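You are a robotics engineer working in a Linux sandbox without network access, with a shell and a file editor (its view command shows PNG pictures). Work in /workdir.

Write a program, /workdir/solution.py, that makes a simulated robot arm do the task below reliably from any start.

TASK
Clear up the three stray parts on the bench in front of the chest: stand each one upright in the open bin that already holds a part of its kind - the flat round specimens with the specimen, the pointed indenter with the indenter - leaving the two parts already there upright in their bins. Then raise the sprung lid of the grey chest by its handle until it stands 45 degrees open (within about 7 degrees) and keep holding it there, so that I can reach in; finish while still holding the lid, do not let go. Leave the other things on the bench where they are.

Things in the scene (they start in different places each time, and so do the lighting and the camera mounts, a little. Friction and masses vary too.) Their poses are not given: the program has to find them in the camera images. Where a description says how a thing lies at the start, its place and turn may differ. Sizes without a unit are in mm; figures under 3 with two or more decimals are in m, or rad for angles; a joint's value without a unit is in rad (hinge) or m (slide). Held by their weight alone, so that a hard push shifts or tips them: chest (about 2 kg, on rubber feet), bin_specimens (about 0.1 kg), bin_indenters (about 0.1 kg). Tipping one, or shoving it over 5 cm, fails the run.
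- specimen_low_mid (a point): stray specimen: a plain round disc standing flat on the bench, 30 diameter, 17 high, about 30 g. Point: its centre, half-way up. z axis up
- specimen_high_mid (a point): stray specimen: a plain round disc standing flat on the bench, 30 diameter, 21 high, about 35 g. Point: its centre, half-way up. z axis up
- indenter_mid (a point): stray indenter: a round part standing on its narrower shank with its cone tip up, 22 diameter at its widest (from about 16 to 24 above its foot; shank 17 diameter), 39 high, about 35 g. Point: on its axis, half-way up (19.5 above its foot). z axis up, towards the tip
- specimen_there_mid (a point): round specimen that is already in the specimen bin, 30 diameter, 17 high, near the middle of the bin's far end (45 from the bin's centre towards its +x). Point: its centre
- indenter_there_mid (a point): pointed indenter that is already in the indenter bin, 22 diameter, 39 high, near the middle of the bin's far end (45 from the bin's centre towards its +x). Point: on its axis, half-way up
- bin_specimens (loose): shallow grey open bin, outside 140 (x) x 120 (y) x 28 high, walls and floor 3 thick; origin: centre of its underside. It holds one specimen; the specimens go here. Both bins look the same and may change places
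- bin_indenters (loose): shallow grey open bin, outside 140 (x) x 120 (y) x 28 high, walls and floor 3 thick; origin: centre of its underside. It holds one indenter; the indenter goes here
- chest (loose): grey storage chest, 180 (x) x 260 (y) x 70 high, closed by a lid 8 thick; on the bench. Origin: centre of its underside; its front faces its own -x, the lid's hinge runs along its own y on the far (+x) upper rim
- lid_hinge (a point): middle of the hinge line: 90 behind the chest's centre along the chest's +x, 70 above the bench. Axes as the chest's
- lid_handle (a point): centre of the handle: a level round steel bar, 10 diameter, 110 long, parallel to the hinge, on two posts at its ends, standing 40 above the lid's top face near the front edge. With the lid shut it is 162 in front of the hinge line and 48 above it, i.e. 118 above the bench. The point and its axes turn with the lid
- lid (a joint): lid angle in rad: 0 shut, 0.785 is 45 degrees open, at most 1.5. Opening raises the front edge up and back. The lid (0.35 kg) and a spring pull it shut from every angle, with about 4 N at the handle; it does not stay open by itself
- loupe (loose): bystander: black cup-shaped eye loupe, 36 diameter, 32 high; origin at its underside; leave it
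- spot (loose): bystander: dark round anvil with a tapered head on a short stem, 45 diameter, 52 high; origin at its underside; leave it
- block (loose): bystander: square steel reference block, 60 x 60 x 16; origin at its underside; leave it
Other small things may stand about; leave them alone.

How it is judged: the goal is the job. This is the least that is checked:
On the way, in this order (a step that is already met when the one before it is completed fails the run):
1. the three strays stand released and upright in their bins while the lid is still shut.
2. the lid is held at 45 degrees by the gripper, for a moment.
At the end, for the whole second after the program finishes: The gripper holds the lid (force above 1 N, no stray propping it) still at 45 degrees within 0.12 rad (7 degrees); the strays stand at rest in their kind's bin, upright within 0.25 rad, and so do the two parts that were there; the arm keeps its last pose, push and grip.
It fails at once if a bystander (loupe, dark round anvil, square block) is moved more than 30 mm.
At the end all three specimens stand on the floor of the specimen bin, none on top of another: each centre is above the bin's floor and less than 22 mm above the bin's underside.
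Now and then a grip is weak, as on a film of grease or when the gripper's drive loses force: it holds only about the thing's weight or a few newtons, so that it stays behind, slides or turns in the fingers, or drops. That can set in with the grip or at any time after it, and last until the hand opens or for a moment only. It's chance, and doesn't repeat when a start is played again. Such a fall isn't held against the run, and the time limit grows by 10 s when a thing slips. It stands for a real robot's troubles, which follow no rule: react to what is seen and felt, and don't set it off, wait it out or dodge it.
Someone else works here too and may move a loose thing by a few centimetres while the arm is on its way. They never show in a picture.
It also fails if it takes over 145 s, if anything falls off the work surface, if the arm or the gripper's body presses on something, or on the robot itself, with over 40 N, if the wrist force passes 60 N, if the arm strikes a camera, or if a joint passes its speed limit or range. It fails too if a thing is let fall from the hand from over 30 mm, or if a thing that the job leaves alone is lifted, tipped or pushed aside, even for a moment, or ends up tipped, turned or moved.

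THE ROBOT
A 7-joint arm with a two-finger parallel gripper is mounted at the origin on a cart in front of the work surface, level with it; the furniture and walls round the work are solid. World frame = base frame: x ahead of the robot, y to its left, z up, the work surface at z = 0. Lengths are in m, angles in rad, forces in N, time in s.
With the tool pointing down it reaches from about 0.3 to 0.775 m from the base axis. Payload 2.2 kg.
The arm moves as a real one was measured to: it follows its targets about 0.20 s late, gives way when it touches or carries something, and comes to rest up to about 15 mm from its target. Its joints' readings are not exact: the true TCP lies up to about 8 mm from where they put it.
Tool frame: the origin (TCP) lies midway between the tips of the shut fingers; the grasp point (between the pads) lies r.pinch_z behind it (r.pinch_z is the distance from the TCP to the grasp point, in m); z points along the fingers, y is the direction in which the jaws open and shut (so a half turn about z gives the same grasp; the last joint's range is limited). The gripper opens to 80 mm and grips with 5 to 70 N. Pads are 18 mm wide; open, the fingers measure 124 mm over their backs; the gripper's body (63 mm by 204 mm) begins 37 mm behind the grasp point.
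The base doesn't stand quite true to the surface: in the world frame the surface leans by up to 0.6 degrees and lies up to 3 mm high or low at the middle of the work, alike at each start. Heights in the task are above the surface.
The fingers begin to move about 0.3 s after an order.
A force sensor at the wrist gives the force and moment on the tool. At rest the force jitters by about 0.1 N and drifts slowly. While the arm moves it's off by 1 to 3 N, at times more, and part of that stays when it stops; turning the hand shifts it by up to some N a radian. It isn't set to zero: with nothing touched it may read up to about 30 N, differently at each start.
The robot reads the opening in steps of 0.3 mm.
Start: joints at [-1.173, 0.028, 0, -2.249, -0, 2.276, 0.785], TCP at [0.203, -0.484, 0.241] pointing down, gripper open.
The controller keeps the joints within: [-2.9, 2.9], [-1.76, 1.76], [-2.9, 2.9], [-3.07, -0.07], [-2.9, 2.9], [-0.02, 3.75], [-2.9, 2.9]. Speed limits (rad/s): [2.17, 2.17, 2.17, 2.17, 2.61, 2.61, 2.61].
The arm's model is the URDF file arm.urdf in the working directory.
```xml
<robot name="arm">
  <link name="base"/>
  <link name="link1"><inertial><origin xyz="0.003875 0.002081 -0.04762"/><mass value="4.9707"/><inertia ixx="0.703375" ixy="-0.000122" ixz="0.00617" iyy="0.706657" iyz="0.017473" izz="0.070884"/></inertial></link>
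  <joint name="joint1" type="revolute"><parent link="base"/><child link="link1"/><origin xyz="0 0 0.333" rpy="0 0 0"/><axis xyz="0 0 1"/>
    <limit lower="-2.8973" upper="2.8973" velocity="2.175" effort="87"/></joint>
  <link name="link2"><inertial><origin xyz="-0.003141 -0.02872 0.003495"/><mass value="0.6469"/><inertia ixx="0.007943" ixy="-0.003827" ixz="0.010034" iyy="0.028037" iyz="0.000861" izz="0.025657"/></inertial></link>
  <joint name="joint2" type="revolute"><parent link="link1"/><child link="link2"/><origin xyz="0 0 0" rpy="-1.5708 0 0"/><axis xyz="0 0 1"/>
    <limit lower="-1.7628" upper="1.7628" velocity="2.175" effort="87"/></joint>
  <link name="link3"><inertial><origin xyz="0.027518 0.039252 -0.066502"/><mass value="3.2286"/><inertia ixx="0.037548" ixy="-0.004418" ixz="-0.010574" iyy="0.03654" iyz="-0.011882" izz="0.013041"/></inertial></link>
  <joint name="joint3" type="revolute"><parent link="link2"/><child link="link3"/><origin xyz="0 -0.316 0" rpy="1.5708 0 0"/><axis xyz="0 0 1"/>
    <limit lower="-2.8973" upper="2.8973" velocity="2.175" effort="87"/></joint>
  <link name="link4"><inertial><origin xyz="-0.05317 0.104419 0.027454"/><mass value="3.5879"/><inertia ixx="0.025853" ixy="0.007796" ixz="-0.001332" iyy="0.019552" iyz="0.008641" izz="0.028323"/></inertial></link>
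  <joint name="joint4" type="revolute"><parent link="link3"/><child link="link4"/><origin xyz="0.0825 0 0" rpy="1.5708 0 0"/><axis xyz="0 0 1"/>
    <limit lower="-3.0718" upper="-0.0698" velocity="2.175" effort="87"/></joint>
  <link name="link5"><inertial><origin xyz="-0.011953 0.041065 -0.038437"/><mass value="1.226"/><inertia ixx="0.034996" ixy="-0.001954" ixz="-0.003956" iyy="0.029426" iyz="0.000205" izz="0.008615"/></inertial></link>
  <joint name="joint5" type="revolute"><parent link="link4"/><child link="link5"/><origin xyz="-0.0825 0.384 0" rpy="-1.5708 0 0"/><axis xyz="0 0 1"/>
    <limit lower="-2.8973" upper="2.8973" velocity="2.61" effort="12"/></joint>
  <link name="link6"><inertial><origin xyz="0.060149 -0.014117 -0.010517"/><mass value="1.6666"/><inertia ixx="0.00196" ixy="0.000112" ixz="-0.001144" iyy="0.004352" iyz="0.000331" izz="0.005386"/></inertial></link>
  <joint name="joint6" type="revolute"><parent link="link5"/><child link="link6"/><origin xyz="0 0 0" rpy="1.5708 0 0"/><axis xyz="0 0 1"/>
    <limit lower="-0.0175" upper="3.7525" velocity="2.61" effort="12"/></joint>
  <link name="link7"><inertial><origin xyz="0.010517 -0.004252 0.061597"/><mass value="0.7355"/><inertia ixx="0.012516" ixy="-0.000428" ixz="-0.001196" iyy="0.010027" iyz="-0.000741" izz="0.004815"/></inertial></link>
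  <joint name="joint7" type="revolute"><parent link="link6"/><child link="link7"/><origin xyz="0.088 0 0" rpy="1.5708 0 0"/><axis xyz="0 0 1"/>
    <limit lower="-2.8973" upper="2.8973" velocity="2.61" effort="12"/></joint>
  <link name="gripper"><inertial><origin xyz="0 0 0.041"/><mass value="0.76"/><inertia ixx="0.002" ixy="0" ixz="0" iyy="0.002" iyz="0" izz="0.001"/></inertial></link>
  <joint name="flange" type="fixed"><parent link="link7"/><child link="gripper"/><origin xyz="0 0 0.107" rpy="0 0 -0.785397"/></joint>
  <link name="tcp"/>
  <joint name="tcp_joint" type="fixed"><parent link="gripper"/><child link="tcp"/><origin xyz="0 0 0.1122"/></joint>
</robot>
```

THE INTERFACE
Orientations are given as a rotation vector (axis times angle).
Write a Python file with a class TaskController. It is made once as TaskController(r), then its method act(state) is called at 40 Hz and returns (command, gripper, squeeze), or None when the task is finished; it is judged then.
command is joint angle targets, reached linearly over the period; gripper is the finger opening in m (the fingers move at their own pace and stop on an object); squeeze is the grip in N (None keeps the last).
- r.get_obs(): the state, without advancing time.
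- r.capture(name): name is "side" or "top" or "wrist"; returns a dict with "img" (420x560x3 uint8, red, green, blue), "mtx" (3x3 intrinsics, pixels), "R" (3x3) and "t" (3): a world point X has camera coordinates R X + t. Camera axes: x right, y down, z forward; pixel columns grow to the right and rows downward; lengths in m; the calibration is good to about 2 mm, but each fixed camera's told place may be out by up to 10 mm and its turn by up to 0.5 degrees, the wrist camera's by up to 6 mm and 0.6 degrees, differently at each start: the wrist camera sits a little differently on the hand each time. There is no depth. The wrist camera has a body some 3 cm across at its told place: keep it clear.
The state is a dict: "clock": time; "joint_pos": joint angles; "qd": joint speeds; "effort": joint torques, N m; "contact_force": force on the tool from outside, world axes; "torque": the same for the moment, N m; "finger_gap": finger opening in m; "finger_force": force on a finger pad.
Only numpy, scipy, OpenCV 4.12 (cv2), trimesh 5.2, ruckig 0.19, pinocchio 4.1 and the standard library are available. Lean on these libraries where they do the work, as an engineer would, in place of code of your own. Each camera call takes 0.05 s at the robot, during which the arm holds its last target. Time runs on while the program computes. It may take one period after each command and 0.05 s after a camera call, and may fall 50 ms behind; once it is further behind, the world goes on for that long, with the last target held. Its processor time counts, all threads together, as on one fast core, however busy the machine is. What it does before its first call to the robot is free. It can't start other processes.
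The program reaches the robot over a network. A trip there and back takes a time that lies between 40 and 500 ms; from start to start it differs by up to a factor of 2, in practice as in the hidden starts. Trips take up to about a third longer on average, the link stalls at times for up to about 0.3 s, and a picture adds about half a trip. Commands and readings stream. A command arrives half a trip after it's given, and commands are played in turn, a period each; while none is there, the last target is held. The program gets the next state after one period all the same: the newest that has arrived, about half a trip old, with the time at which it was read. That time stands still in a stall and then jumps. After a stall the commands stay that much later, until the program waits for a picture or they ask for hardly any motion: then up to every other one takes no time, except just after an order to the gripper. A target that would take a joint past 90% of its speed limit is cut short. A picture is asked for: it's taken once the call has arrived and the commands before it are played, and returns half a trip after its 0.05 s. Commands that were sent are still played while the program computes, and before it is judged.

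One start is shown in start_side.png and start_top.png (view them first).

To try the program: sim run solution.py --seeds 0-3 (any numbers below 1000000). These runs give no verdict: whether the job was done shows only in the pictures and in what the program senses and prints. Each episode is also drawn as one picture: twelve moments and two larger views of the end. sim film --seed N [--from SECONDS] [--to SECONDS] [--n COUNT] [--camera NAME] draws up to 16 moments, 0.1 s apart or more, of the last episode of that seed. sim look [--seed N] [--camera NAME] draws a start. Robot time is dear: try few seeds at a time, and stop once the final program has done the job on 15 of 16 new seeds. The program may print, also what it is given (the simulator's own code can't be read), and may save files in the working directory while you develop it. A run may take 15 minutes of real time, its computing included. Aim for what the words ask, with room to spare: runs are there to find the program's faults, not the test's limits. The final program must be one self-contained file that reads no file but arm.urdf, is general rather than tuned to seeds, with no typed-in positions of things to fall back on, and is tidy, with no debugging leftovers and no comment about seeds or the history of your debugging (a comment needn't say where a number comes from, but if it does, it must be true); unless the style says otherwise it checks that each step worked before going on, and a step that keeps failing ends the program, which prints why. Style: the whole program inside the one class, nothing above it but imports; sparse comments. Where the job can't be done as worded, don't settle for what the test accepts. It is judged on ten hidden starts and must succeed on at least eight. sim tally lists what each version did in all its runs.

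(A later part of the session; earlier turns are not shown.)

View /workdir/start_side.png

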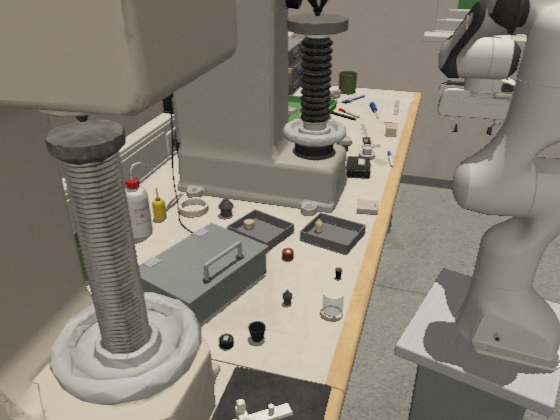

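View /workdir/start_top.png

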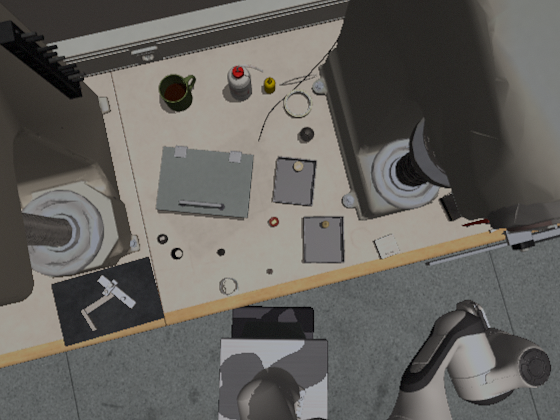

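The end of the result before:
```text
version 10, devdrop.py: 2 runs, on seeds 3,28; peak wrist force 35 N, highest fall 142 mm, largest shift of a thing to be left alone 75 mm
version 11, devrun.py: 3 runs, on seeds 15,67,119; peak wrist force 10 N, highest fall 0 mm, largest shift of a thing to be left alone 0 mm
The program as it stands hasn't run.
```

```bash
cd /workdir; cat > lidslip.py <<'E'

_B2=TaskController
class TaskController(_B2):
    n_=0; timer=None; mode=None
    def raise_lid(s):
        s.n_+=1
        if s.n_<=2: s.timer=0; s.mode=s.n_
        r=yield from super().raise_lid()
        s.say(f'raise_lid -> {r} F {(s.state["contact_force"]-s.log[0][0]["contact_force"]).round(1)} ff {s.state["finger_force"]:.1f}')
        s.timer=None
        return r
    def act(s,st):
        o=super().act(st)
        if s.timer is not None and o:
            s.timer+=1
            if s.mode==1 and 35<s.timer<52: o=(o[0],.04,o[2])
            if s.mode==2 and s.timer>20: o=(o[0],o[1],5.0)
        return o
E
cat solution.py wrap.py lidslip.py > devlid.py; sim run devlid.py --seeds 22,116
```

```text
seed 22: ran (105.92 s, 2.45 s of it while the program computed)
  peaks (forces smoothed over 0.04 s; joint_speed as a share of its limit): {'wrist_N': 7.34, 'joint_speed': 0.64}
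  printed:
    /workdir/rec/217130_824
    [ 14.2 s] grip at [446.6  67.6  19.3] plan [446.  70.  21.] yaw -1.44 pitch 0.00 room 17 cost 0.04 F [-0.2 -0.1 -0.2] gap 20.4 25N
    [ 20.0 s] release at [412.4 -48.8  22.8] plan [410. -47.  22.] yaw -0.08 pitch 0.00 room 19 cost 0.01 F [-1.2  0.   4. ]
    [ 22.8 s] the indenter stands in its bin
    [ 28.8 s] grip at [543.1  71.9  12.5] plan [543.  72.  14.] yaw -1.30 pitch 0.00 room 22 cost 0.00 F [-0.1  0.2  0.3] gap 29.3 25N
    [ 33.7 s] release at [614.2 -14.1  15.6] plan [615. -11.  16.] yaw -1.09 pitch 0.00 room 9 cost 0.23 F [-0.5 -0.2  1.9]
    [ 36.5 s] the low specimen stands in its bin
    [ 45.1 s] grip at [496.  151.4  13.4] plan [495. 153.  14.] yaw 3.40 pitch 0.00 room 8 cost 0.30 F [-0.1  0.1 -0. ] gap 29.5 25N
    [ 51.2 s] release at [618.1 -63.9  16.6] plan [618. -61.  16.] yaw 1.73 pitch 0.00 room 9 cost 0.29 F [-0.6  0.1  2.5]
    [ 54.0 s] the high specimen stands in its bin
    [ 55.8 s]   recognise low 0.69 lying False [673. -34.   3.   0.]
    [ 68.1 s] grip at [532.2 271.2 117. ] plan [618. -61.  16.] yaw 1.80 pitch 0.00 room 9 cost 0.29 F [0.4 0.3 0.3] gap 9.1 25N
    [ 71.0 s] raise_lid -> False F [-0.  -0.2  0.2] ff 0.0
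    [ 71.0 s] the grip on the handle gave way
    [ 71.0 s] release at [609.3 287.7 216.5] plan [618. -61.  16.] yaw 1.80 pitch 0.00 room 9 cost 0.29 F [-0.  -0.2  0.2]
    [ 81.5 s] grip at [532.2 271.3 117. ] plan [618. -61.  16.] yaw 1.80 pitch 0.00 room 9 cost 0.29 F [ 0.2  0.2 -0. ] gap 9.1 25N
    [ 87.3 s] raise_lid -> False F [-3.5 -0.5  4.2] ff 5.0
    [ 87.3 s] the grip on the handle gave way
    [ 87.3 s] release at [532.  271.1 117.9] plan [618. -61.  16.] yaw 1.80 pitch 0.00 room 9 cost 0.29 F [-3.5 -0.5  4.2]
    [ 98.0 s] grip at [532.3 271.2 116.9] plan [618. -61.  16.] yaw 1.80 pitch 0.00 room 9 cost 0.29 F [0.4 0.2 0.6] gap 9.1 25N
    [102.1 s] holding the lid at 45.0 degrees
    [102.1 s] raise_lid -> True F [-5.4 -1.1  0.7] ff 25.0
    mount [ 3.8 -1.1 -0.8]
seed 116: ran (97.76 s, 2.31 s of it while the program computed)
  peaks (forces smoothed over 0.04 s; joint_speed as a share of its limit): {'wrist_N': 8.98, 'joint_speed': 0.65}
  printed:
    /workdir/rec/217129_355
    [ 14.2 s] grip at [414.6 136.   14.1] plan [413. 137.  15.] yaw 2.79 pitch 0.00 room 23 cost 0.00 F [-0.4 -0.4 -0.1] gap 29.5 25N
    [ 19.5 s] release at [425.9 -84.6  17.6] plan [424. -83.  16.] yaw 1.64 pitch 0.00 room 14 cost 0.09 F [-1.6  0.4  3.8]
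    [ 22.0 s] the high specimen stands in its bin
    [ 27.1 s] grip at [365.9 232.5  20.2] plan [364. 231.  20.] yaw 1.64 pitch 0.00 room 27 cost 0.00 F [-0.3 -0.1  0.2] gap 20.4 25N
    [ 33.4 s] release at [598.8 -64.6  22.8] plan [599. -63.  23.] yaw 3.00 pitch 0.00 room 18 cost 0.01 F [-1.  -0.1  2.3]
    [ 35.8 s] the indenter stands in its bin
    [ 41.9 s] grip at [448.1 258.6  13.2] plan [447. 259.  14.] yaw 3.39 pitch 0.00 room 12 cost 0.23 F [-0.4 -0.4  0.2] gap 29.3 25N
    [ 48.1 s] release at [ 423.4 -136.6   17.2] plan [ 422. -134.   16.] yaw 1.61 pitch 0.00 room 9 cost 0.23 F [-1.6  0.4  4.1]
    [ 50.6 s] the low specimen stands in its bin
    [ 63.0 s] grip at [521.8 246.3 117.2] plan [ 422. -134.   16.] yaw 1.80 pitch 0.00 room 9 cost 0.23 F [-0.7 -0.1 -0. ] gap 9.1 25N
    [ 65.7 s] raise_lid -> False F [-0.6 -0.2 -0.2] ff 0.0
    [ 65.7 s] the grip on the handle gave way
    [ 65.7 s] release at [594.2 261.6 213.6] plan [ 422. -134.   16.] yaw 1.80 pitch 0.00 room 9 cost 0.23 F [-0.6 -0.2 -0.2]
    [ 75.2 s] grip at [521.9 246.2 117.1] plan [ 422. -134.   16.] yaw 1.80 pitch 0.00 room 9 cost 0.23 F [-0.4  0.4 -0. ] gap 9.1 25N
    [ 80.9 s] raise_lid -> False F [-4.7 -0.3  4.5] ff 5.0
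    [ 80.9 s] the grip on the handle gave way
    [ 80.9 s] release at [521.8 246.  118.2] plan [ 422. -134.   16.] yaw 1.80 pitch 0.00 room 9 cost 0.23 F [-4.7 -0.3  4.5]
    [ 90.6 s] grip at [521.9 246.1 117.1] plan [ 422. -134.   16.] yaw 1.80 pitch 0.00 room 9 cost 0.23 F [-0.6 -0.  -0. ] gap 9.1 25N
    [ 94.5 s] holding the lid at 45.0 degrees
    [ 94.5 s] raise_lid -> True F [-6.3 -0.7  0. ] ff 25.0
    mount [-2.9  2.6 -1.1]
seed 22 drawn, picture: /workdir/pics/film_32_22.png
seed 116 drawn, picture: /workdir/pics/film_32_116.png
2 run
```

```bash
cd /workdir; cp solution.py v2.py; sim run solution.py --seeds 200-203
```

```text
seed 200: ran (87.48 s, 1.95 s of it while the program computed)
  peaks (forces smoothed over 0.04 s; joint_speed as a share of its limit): {'wrist_N': 7.2, 'joint_speed': 0.63}
  printed:
    [ 22.8 s] the low specimen stands in its bin
    [ 40.5 s] the high specimen stands in its bin
    [ 68.3 s] the indenter stands in its bin
    [ 85.7 s] holding the lid at 45.1 degrees
seed 201: ran (72.35 s, 1.86 s of it while the program computed)
  peaks (forces smoothed over 0.04 s; joint_speed as a share of its limit): {'wrist_N': 7.35, 'joint_speed': 0.64}
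  printed:
    [ 22.1 s] the high specimen stands in its bin
    [ 36.7 s] the low specimen stands in its bin
    [ 53.1 s] the indenter stands in its bin
    [ 70.7 s] holding the lid at 45.1 degrees
seed 202: ran (99.42 s, 2.29 s of it while the program computed)
  peaks (forces smoothed over 0.04 s; joint_speed as a share of its limit): {'wrist_N': 8.26, 'joint_speed': 0.64}
  printed:
    [ 17.6 s] the low specimen slipped out of the fingers
    [ 35.2 s] the low specimen stands in its bin
    [ 49.2 s] the high specimen stands in its bin
    [ 58.0 s] the indenter slipped out of the fingers
    [ 77.7 s] the indenter stands in its bin
    [ 97.6 s] holding the lid at 45.1 degrees
seed 203: ran (71.45 s, 2.26 s of it while the program computed)
  peaks (forces smoothed over 0.04 s; joint_speed as a share of its limit): {'wrist_N': 7.19, 'joint_speed': 0.64}; upsets: ['specimen_low was moved 23 mm at 9.4 s']
  printed:
    [ 21.7 s] the high specimen stands in its bin
    [ 37.3 s] the low specimen stands in its bin
    [ 52.4 s] the indenter stands in its bin
    [ 69.8 s] holding the lid at 45.0 degrees
seed 200 drawn, picture: /workdir/pics/film_36_200.png
seed 201 drawn, picture: /workdir/pics/film_36_201.png
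seed 202 drawn, picture: /workdir/pics/film_36_202.png
seed 203 drawn, picture: /workdir/pics/film_36_203.png
4 run
```

```bash
cd /workdir; cat > ends.py <<'E'
import sys,cv2,glob,numpy as np,os
o=[]
for s in sys.argv[1:]:
    f=max(glob.glob(f'pics/film_*_{s}.png'),key=os.path.getmtime);im=cv2.imread(f)
    top=cv2.resize(im[675+110:675+350,600+130:600+400],None,fx=2.2,fy=2.2,interpolation=cv2.INTER_CUBIC)
    a=cv2.resize(im[70:225,40:240],(341,264),interpolation=cv2.INTER_CUBIC);b=cv2.resize(im[520:675,940:1140],(341,264),interpolation=cv2.INTER_CUBIC)
    t=np.hstack([np.vstack([a,b]),top]);cv2.putText(t,s,(5,25),0,.9,(0,255,255),2);o.append(t)
while len(o)%2:o.append(0*o[0])
cv2.imwrite('a.png',np.vstack([np.hstack(o[i:i+2]) for i in range(0,len(o),2)]))
E
python3 ends.py 200 201 202 203; sim tally | tail -2; sim film --seed 200 --from 40 --to 69 --n 16
```

View /workdir/a.png

```text
version 12, devlid.py: 2 runs, on seeds 22,116; peak wrist force 9 N, highest fall 0 mm, largest shift of a thing to be left alone 0 mm
version 13, solution.py as it stands: 4 runs, on seeds 200-203; peak wrist force 8 N, highest fall 0 mm, largest shift of a thing to be left alone 0 mm
picture: /workdir/pics/part_2_200.png
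```

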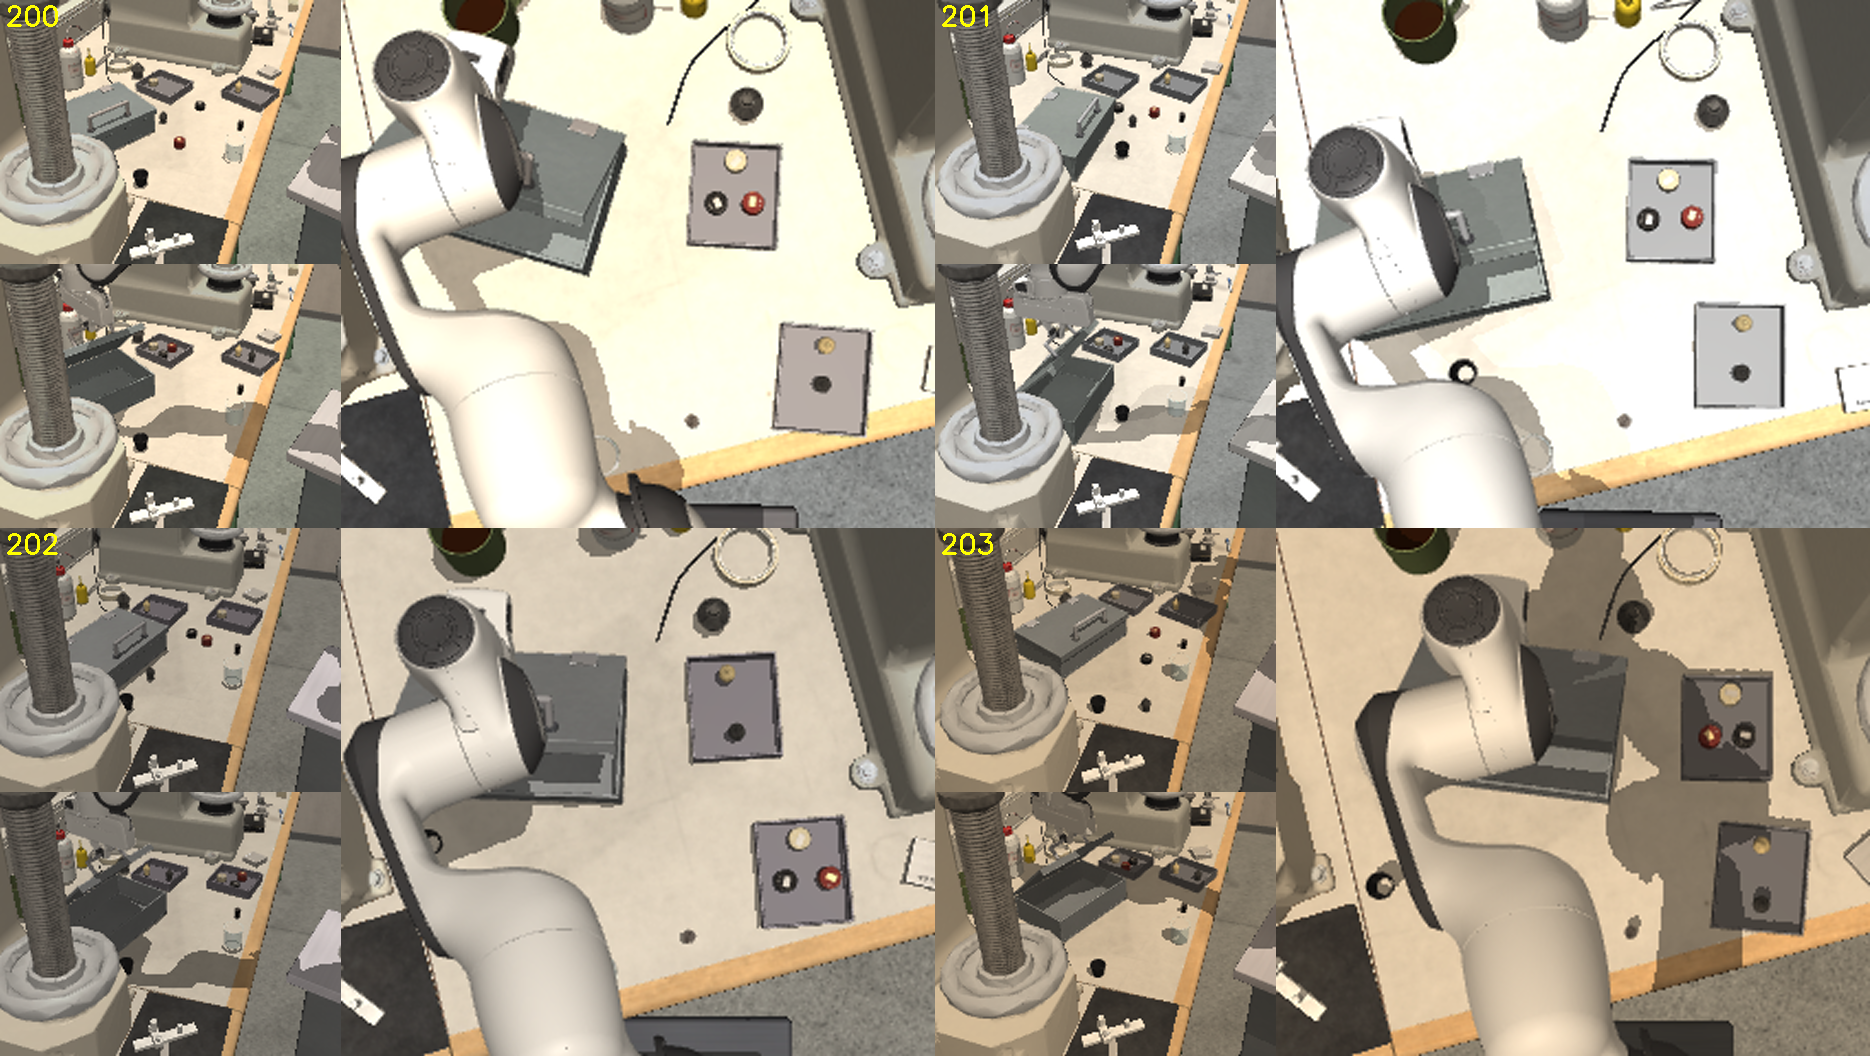

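View /workdir/pics/part_2_200.png

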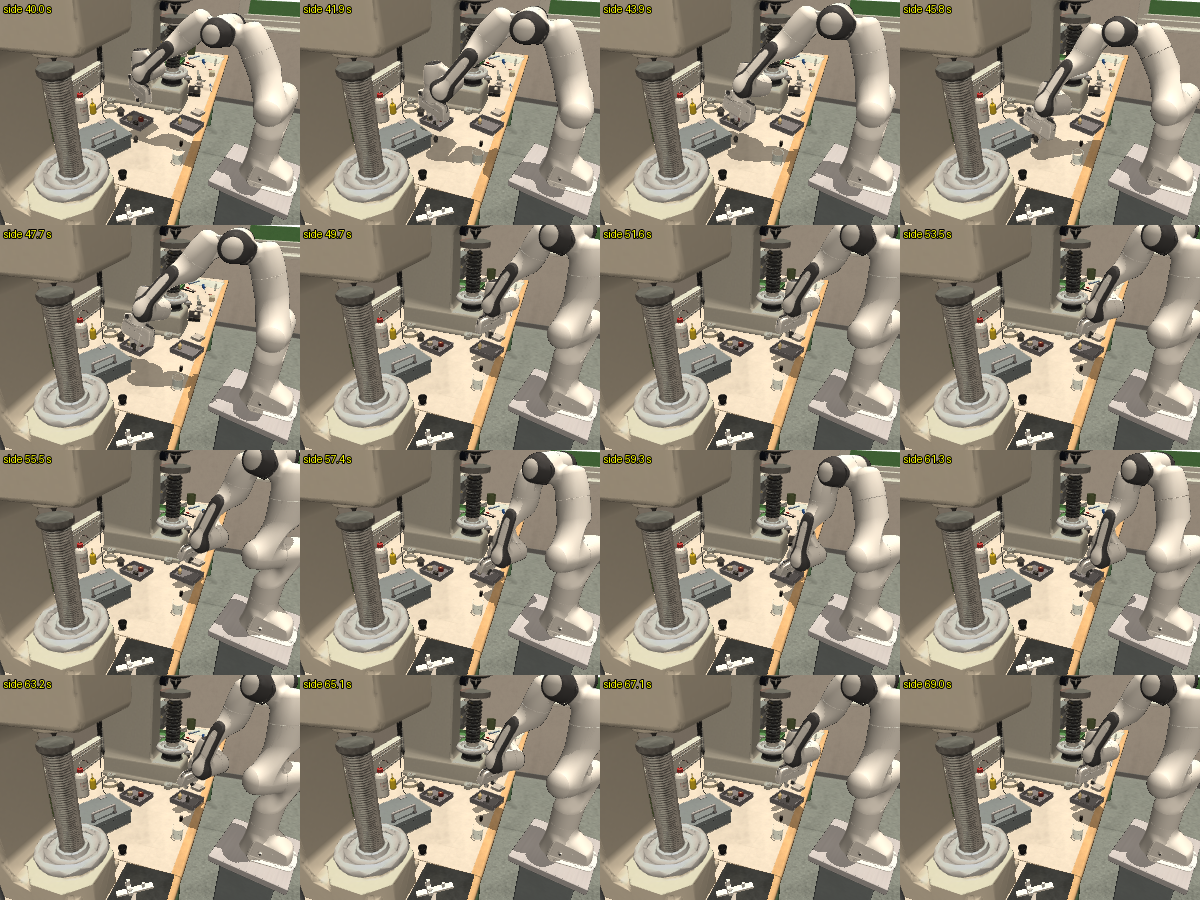

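```bash
cd /workdir; sim run solution.py --seeds 204-207; python3 ends.py 204 205 206 207; sim tally | tail -1
```

View /workdir/a.png

```text
seed 204: ran (76.59 s, 2.34 s of it while the program computed)
  peaks (forces smoothed over 0.04 s; joint_speed as a share of its limit): {'wrist_N': 6.86, 'joint_speed': 0.63}
  printed:
    [ 22.4 s] the indenter stands in its bin
    [ 37.2 s] the high specimen stands in its bin
    [ 56.8 s] the low specimen stands in its bin
    [ 74.8 s] holding the lid at 45.1 degrees
seed 205: ran (81.75 s, 2.27 s of it while the program computed)
  peaks (forces smoothed over 0.04 s; joint_speed as a share of its limit): {'wrist_N': 7.0, 'joint_speed': 0.63}; upsets: ['specimen_low was moved 21 mm at 9.3 s']
  printed:
    [ 23.3 s] the low specimen stands in its bin
    [ 30.7 s] the high specimen slipped out of the fingers
    [ 47.8 s] the high specimen stands in its bin
    [ 62.3 s] the indenter stands in its bin
    [ 80.1 s] holding the lid at 45.0 degrees
seed 206: ran (67.08 s, 1.9 s of it while the program computed)
  peaks (forces smoothed over 0.04 s; joint_speed as a share of its limit): {'wrist_N': 10.46, 'joint_speed': 0.64}; upsets: ['specimen_low was moved 22 mm at 8.7 s']
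  printed:
    [ 20.0 s] the high specimen stands in its bin
    [ 34.5 s] the low specimen stands in its bin
    [ 47.7 s] the indenter stands in its bin
    [ 65.5 s] holding the lid at 45.3 degrees
seed 207: ran (75.85 s, 2.29 s of it while the program computed)
  peaks (forces smoothed over 0.04 s; joint_speed as a share of its limit): {'wrist_N': 7.9, 'joint_speed': 0.65}; upsets: ['specimen_low was moved 16 mm at 10.7 s']
  printed:
    [ 26.2 s] the indenter stands in its bin
    [ 43.5 s] the high specimen stands in its bin
    [ 58.2 s] the low specimen stands in its bin
    [ 74.1 s] holding the lid at 45.1 degrees
seed 204 drawn, picture: /workdir/pics/film_40_204.png
seed 205 drawn, picture: /workdir/pics/film_40_205.png
seed 206 drawn, picture: /workdir/pics/film_40_206.png
seed 207 drawn, picture: /workdir/pics/film_40_207.png
4 run
version 13, solution.py as it stands: 8 runs, on seeds 200-207; peak wrist force 10 N, highest fall 0 mm, largest shift of a thing to be left alone 0 mm
```

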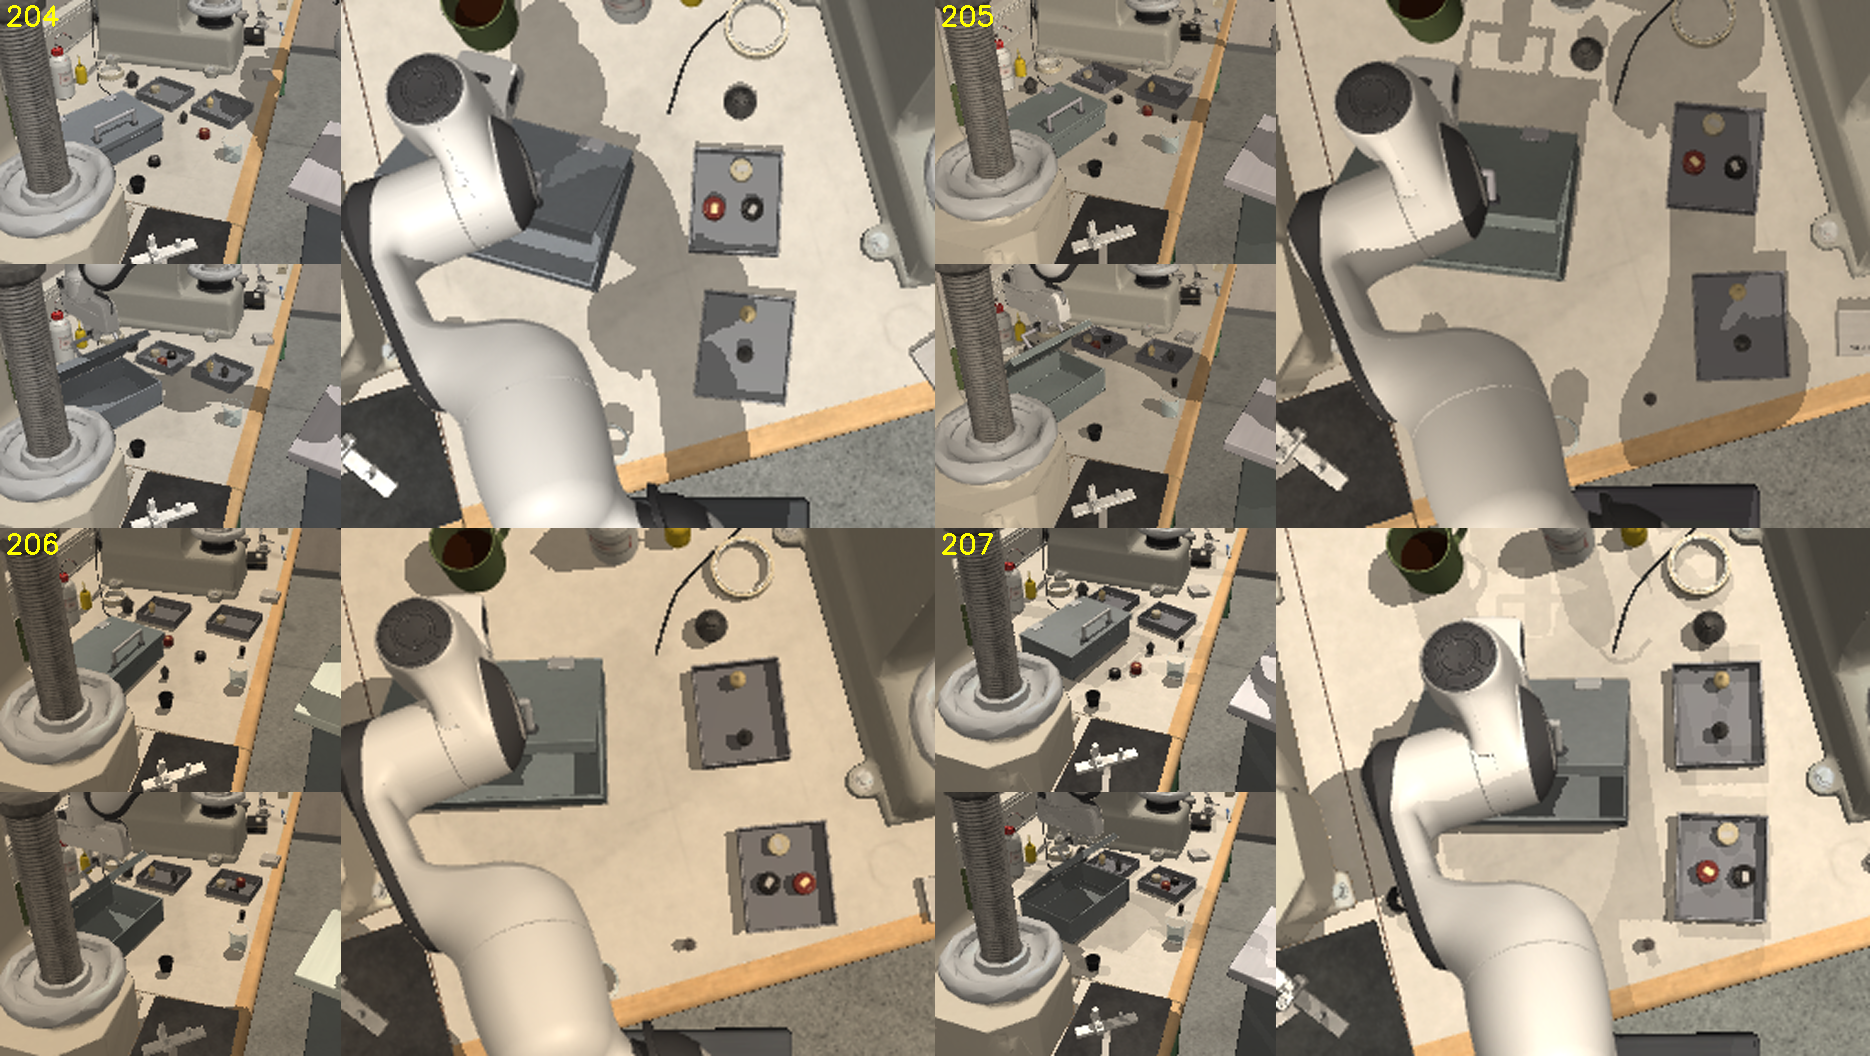

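```bash
cd /workdir; sim run solution.py --seeds 208-211; python3 ends.py 208 209 210 211; sim tally | tail -1
```

View /workdir/a.png

```text
seed 208: ran (67.61 s, 2.05 s of it while the program computed)
  peaks (forces smoothed over 0.04 s; joint_speed as a share of its limit): {'wrist_N': 11.1, 'joint_speed': 0.63}
  printed:
    [ 22.0 s] the high specimen stands in its bin
    [ 35.1 s] the indenter stands in its bin
    [ 48.7 s] the low specimen stands in its bin
    [ 66.0 s] holding the lid at 45.1 degrees
seed 209: ran (77.24 s, 2.27 s of it while the program computed)
  peaks (forces smoothed over 0.04 s; joint_speed as a share of its limit): {'wrist_N': 8.84, 'joint_speed': 0.64}
  printed:
    [ 21.7 s] the low specimen stands in its bin
    [ 35.6 s] the high specimen stands in its bin
    [ 42.6 s] the indenter slipped out of the fingers
    [ 58.4 s] the indenter stands in its bin
    [ 75.6 s] holding the lid at 45.0 degrees
seed 210: ran (64.62 s, 2.11 s of it while the program computed)
  peaks (forces smoothed over 0.04 s; joint_speed as a share of its limit): {'wrist_N': 9.03, 'joint_speed': 0.52}; upsets: ['specimen_low was moved 23 mm at 8.7 s']
  printed:
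    [ 19.6 s] the indenter stands in its bin
    [ 32.3 s] the low specimen stands in its bin
    [ 46.7 s] the high specimen stands in its bin
    [ 63.0 s] holding the lid at 45.3 degrees
seed 211: ran (74.9 s, 2.45 s of it while the program computed)
  peaks (forces smoothed over 0.04 s; joint_speed as a share of its limit): {'wrist_N': 7.32, 'joint_speed': 0.57}; upsets: ['specimen_low was moved 22 mm at 9.8 s']
  printed:
    [ 25.9 s] the low specimen stands in its bin
    [ 40.0 s] the indenter stands in its bin
    [ 55.0 s] the high specimen stands in its bin
    [ 73.2 s] holding the lid at 45.3 degrees
seed 208 drawn, picture: /workdir/pics/film_44_208.png
seed 209 drawn, picture: /workdir/pics/film_44_209.png
seed 210 drawn, picture: /workdir/pics/film_44_210.png
seed 211 drawn, picture: /workdir/pics/film_44_211.png
4 run
version 13, solution.py as it stands: 12 runs, on seeds 200-211; peak wrist force 11 N, highest fall 0 mm, largest shift of a thing to be left alone 0 mm
```

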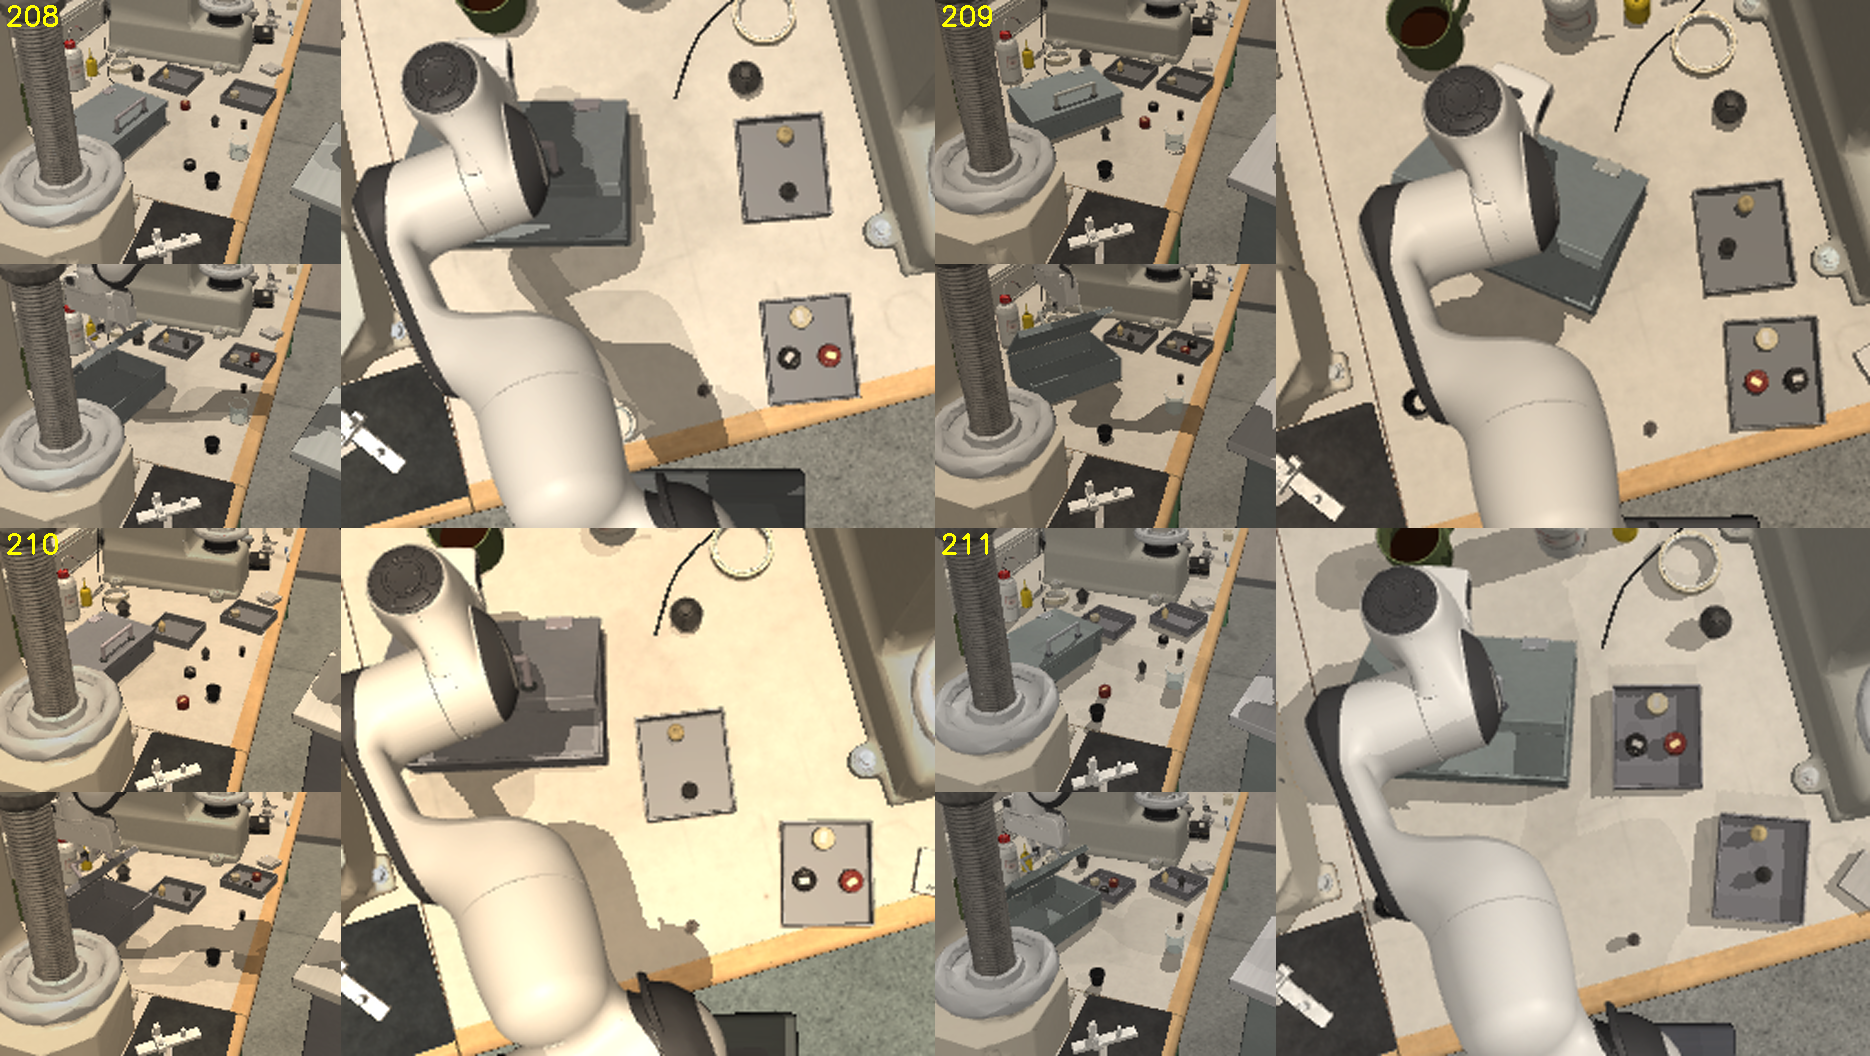

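```bash
cd /workdir; sim run solution.py --seeds 212-215; python3 ends.py 212 213 214 215; sim tally | tail -1
```

View /workdir/a.png

```text
seed 212: ran (72.57 s, 1.78 s of it while the program computed)
  peaks (forces smoothed over 0.04 s; joint_speed as a share of its limit): {'wrist_N': 9.38, 'joint_speed': 0.64}
  printed:
    [ 23.8 s] the indenter stands in its bin
    [ 37.8 s] the low specimen stands in its bin
    [ 53.4 s] the high specimen stands in its bin
    [ 70.8 s] holding the lid at 45.0 degrees
seed 213: ran (70.09 s, 1.81 s of it while the program computed)
  peaks (forces smoothed over 0.04 s; joint_speed as a share of its limit): {'wrist_N': 6.25, 'joint_speed': 0.6}
  printed:
    [ 21.5 s] the high specimen stands in its bin
    [ 34.7 s] the indenter stands in its bin
    [ 50.9 s] the low specimen stands in its bin
    [ 68.4 s] holding the lid at 45.1 degrees
seed 214: ran (67.38 s, 1.91 s of it while the program computed)
  peaks (forces smoothed over 0.04 s; joint_speed as a share of its limit): {'wrist_N': 8.66, 'joint_speed': 0.64}; upsets: ['specimen_low was moved 24 mm at 8.5 s']
  printed:
    [ 20.1 s] the indenter stands in its bin
    [ 36.4 s] the low specimen stands in its bin
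    [ 49.8 s] the high specimen stands in its bin
    [ 65.8 s] holding the lid at 45.1 degrees
seed 215: ran (77.51 s, 2.38 s of it while the program computed)
  peaks (forces smoothed over 0.04 s; joint_speed as a share of its limit): {'wrist_N': 6.87, 'joint_speed': 0.64}; upsets: ['specimen_low was moved 25 mm at 9.3 s']
  printed:
    [ 25.1 s] the low specimen stands in its bin
    [ 39.5 s] the indenter stands in its bin
    [ 57.8 s] the high specimen stands in its bin
    [ 75.8 s] holding the lid at 45.3 degrees
seed 212 drawn, picture: /workdir/pics/film_48_212.png
seed 213 drawn, picture: /workdir/pics/film_48_213.png
seed 214 drawn, picture: /workdir/pics/film_48_214.png
seed 215 drawn, picture: /workdir/pics/film_48_215.png
4 run
version 13, solution.py as it stands: 16 runs, on seeds 200-215; peak wrist force 11 N, highest fall 0 mm, largest shift of a thing to be left alone 0 mm
```

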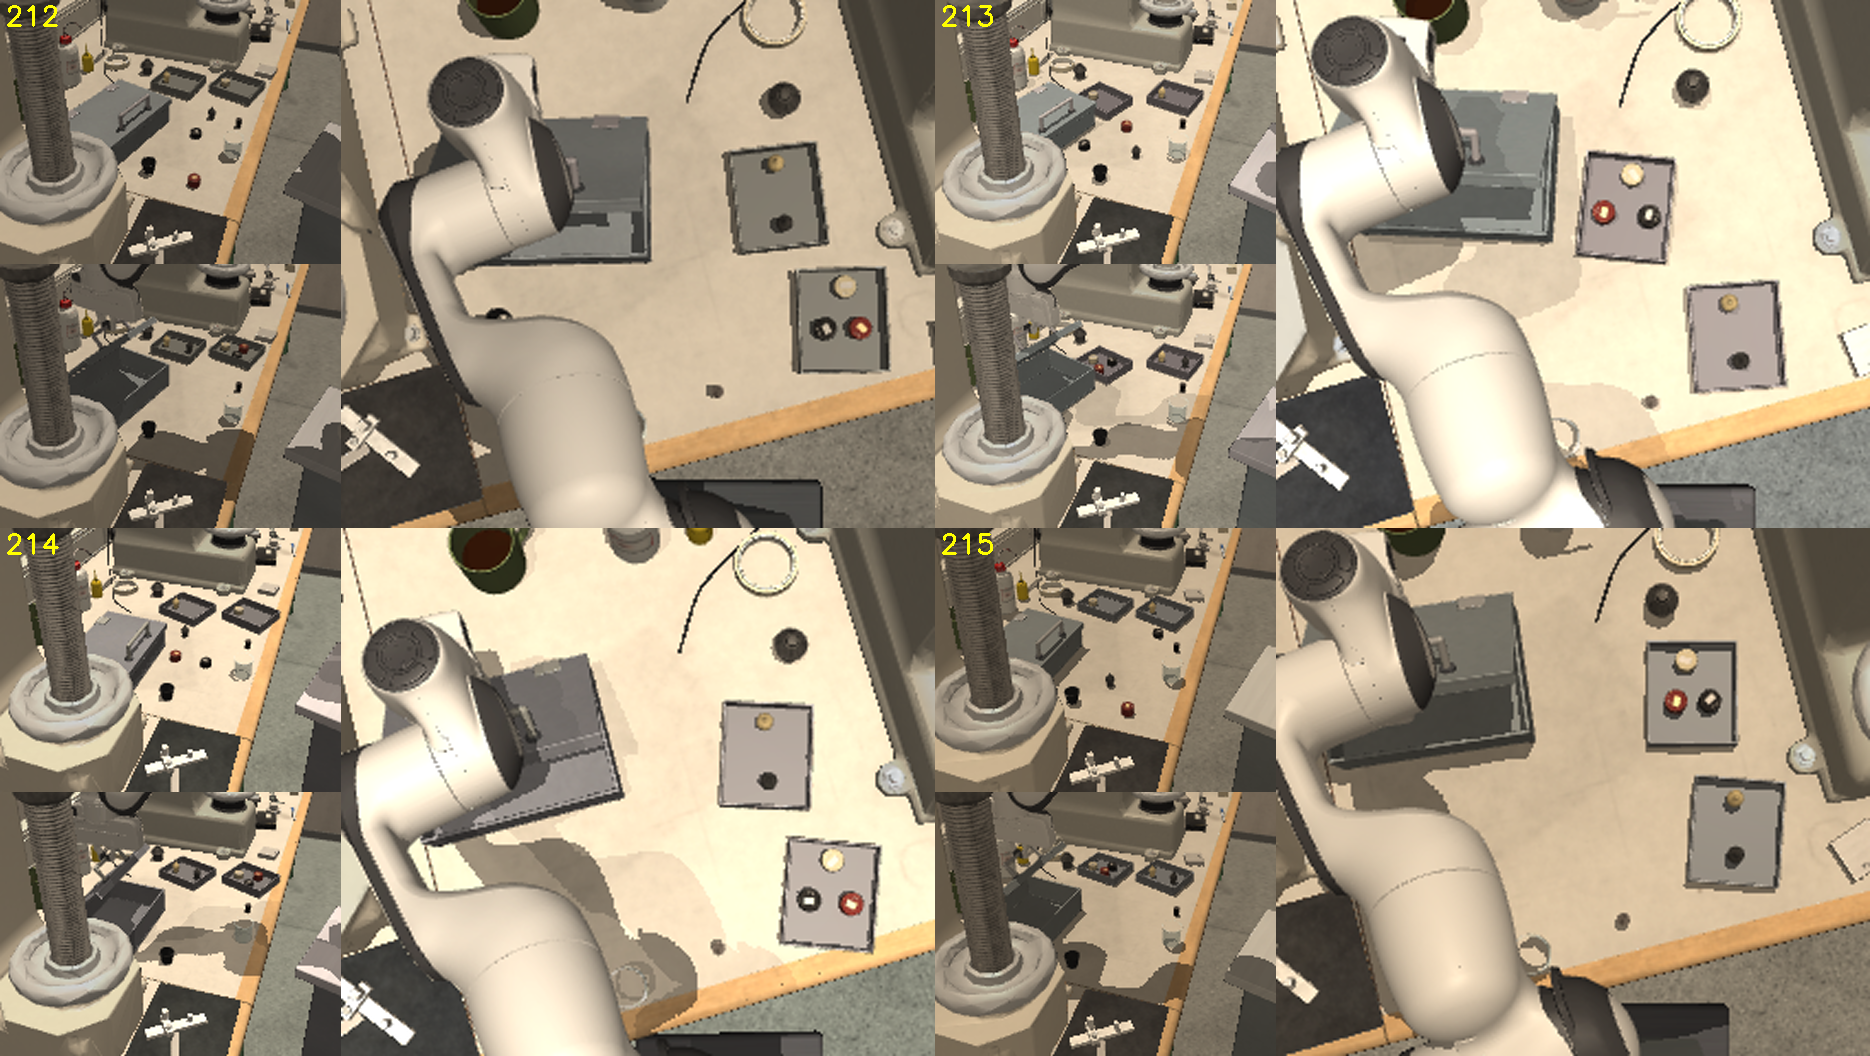

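```bash
cd /workdir; cmp solution.py v2.py && echo unchanged; python3 - <<'E'
import ast,re
s=open('solution.py').read();t=ast.parse(s)
print([type(n).__name__ for n in t.body],len(s.splitlines()))
names=[n.name for n in t.body[-1].body if isinstance(n,ast.FunctionDef)]
print('unused',[n for n in names if not re.search(r'self\.'+n+r'\b',s)],[c for c in re.findall(r'^    ([A-Z_]+) =',s,re.M) if 'self.'+c not in s])
E
grep -n -i -E 'seed|debug|todo|open\(|imwrite|pickle' solution.py
```

```text
unchanged
['ImportFrom', 'Import', 'Import', 'Import', 'ImportFrom', 'ImportFrom', 'ClassDef'] 1027
unused ['__init__', 'act'] []
```

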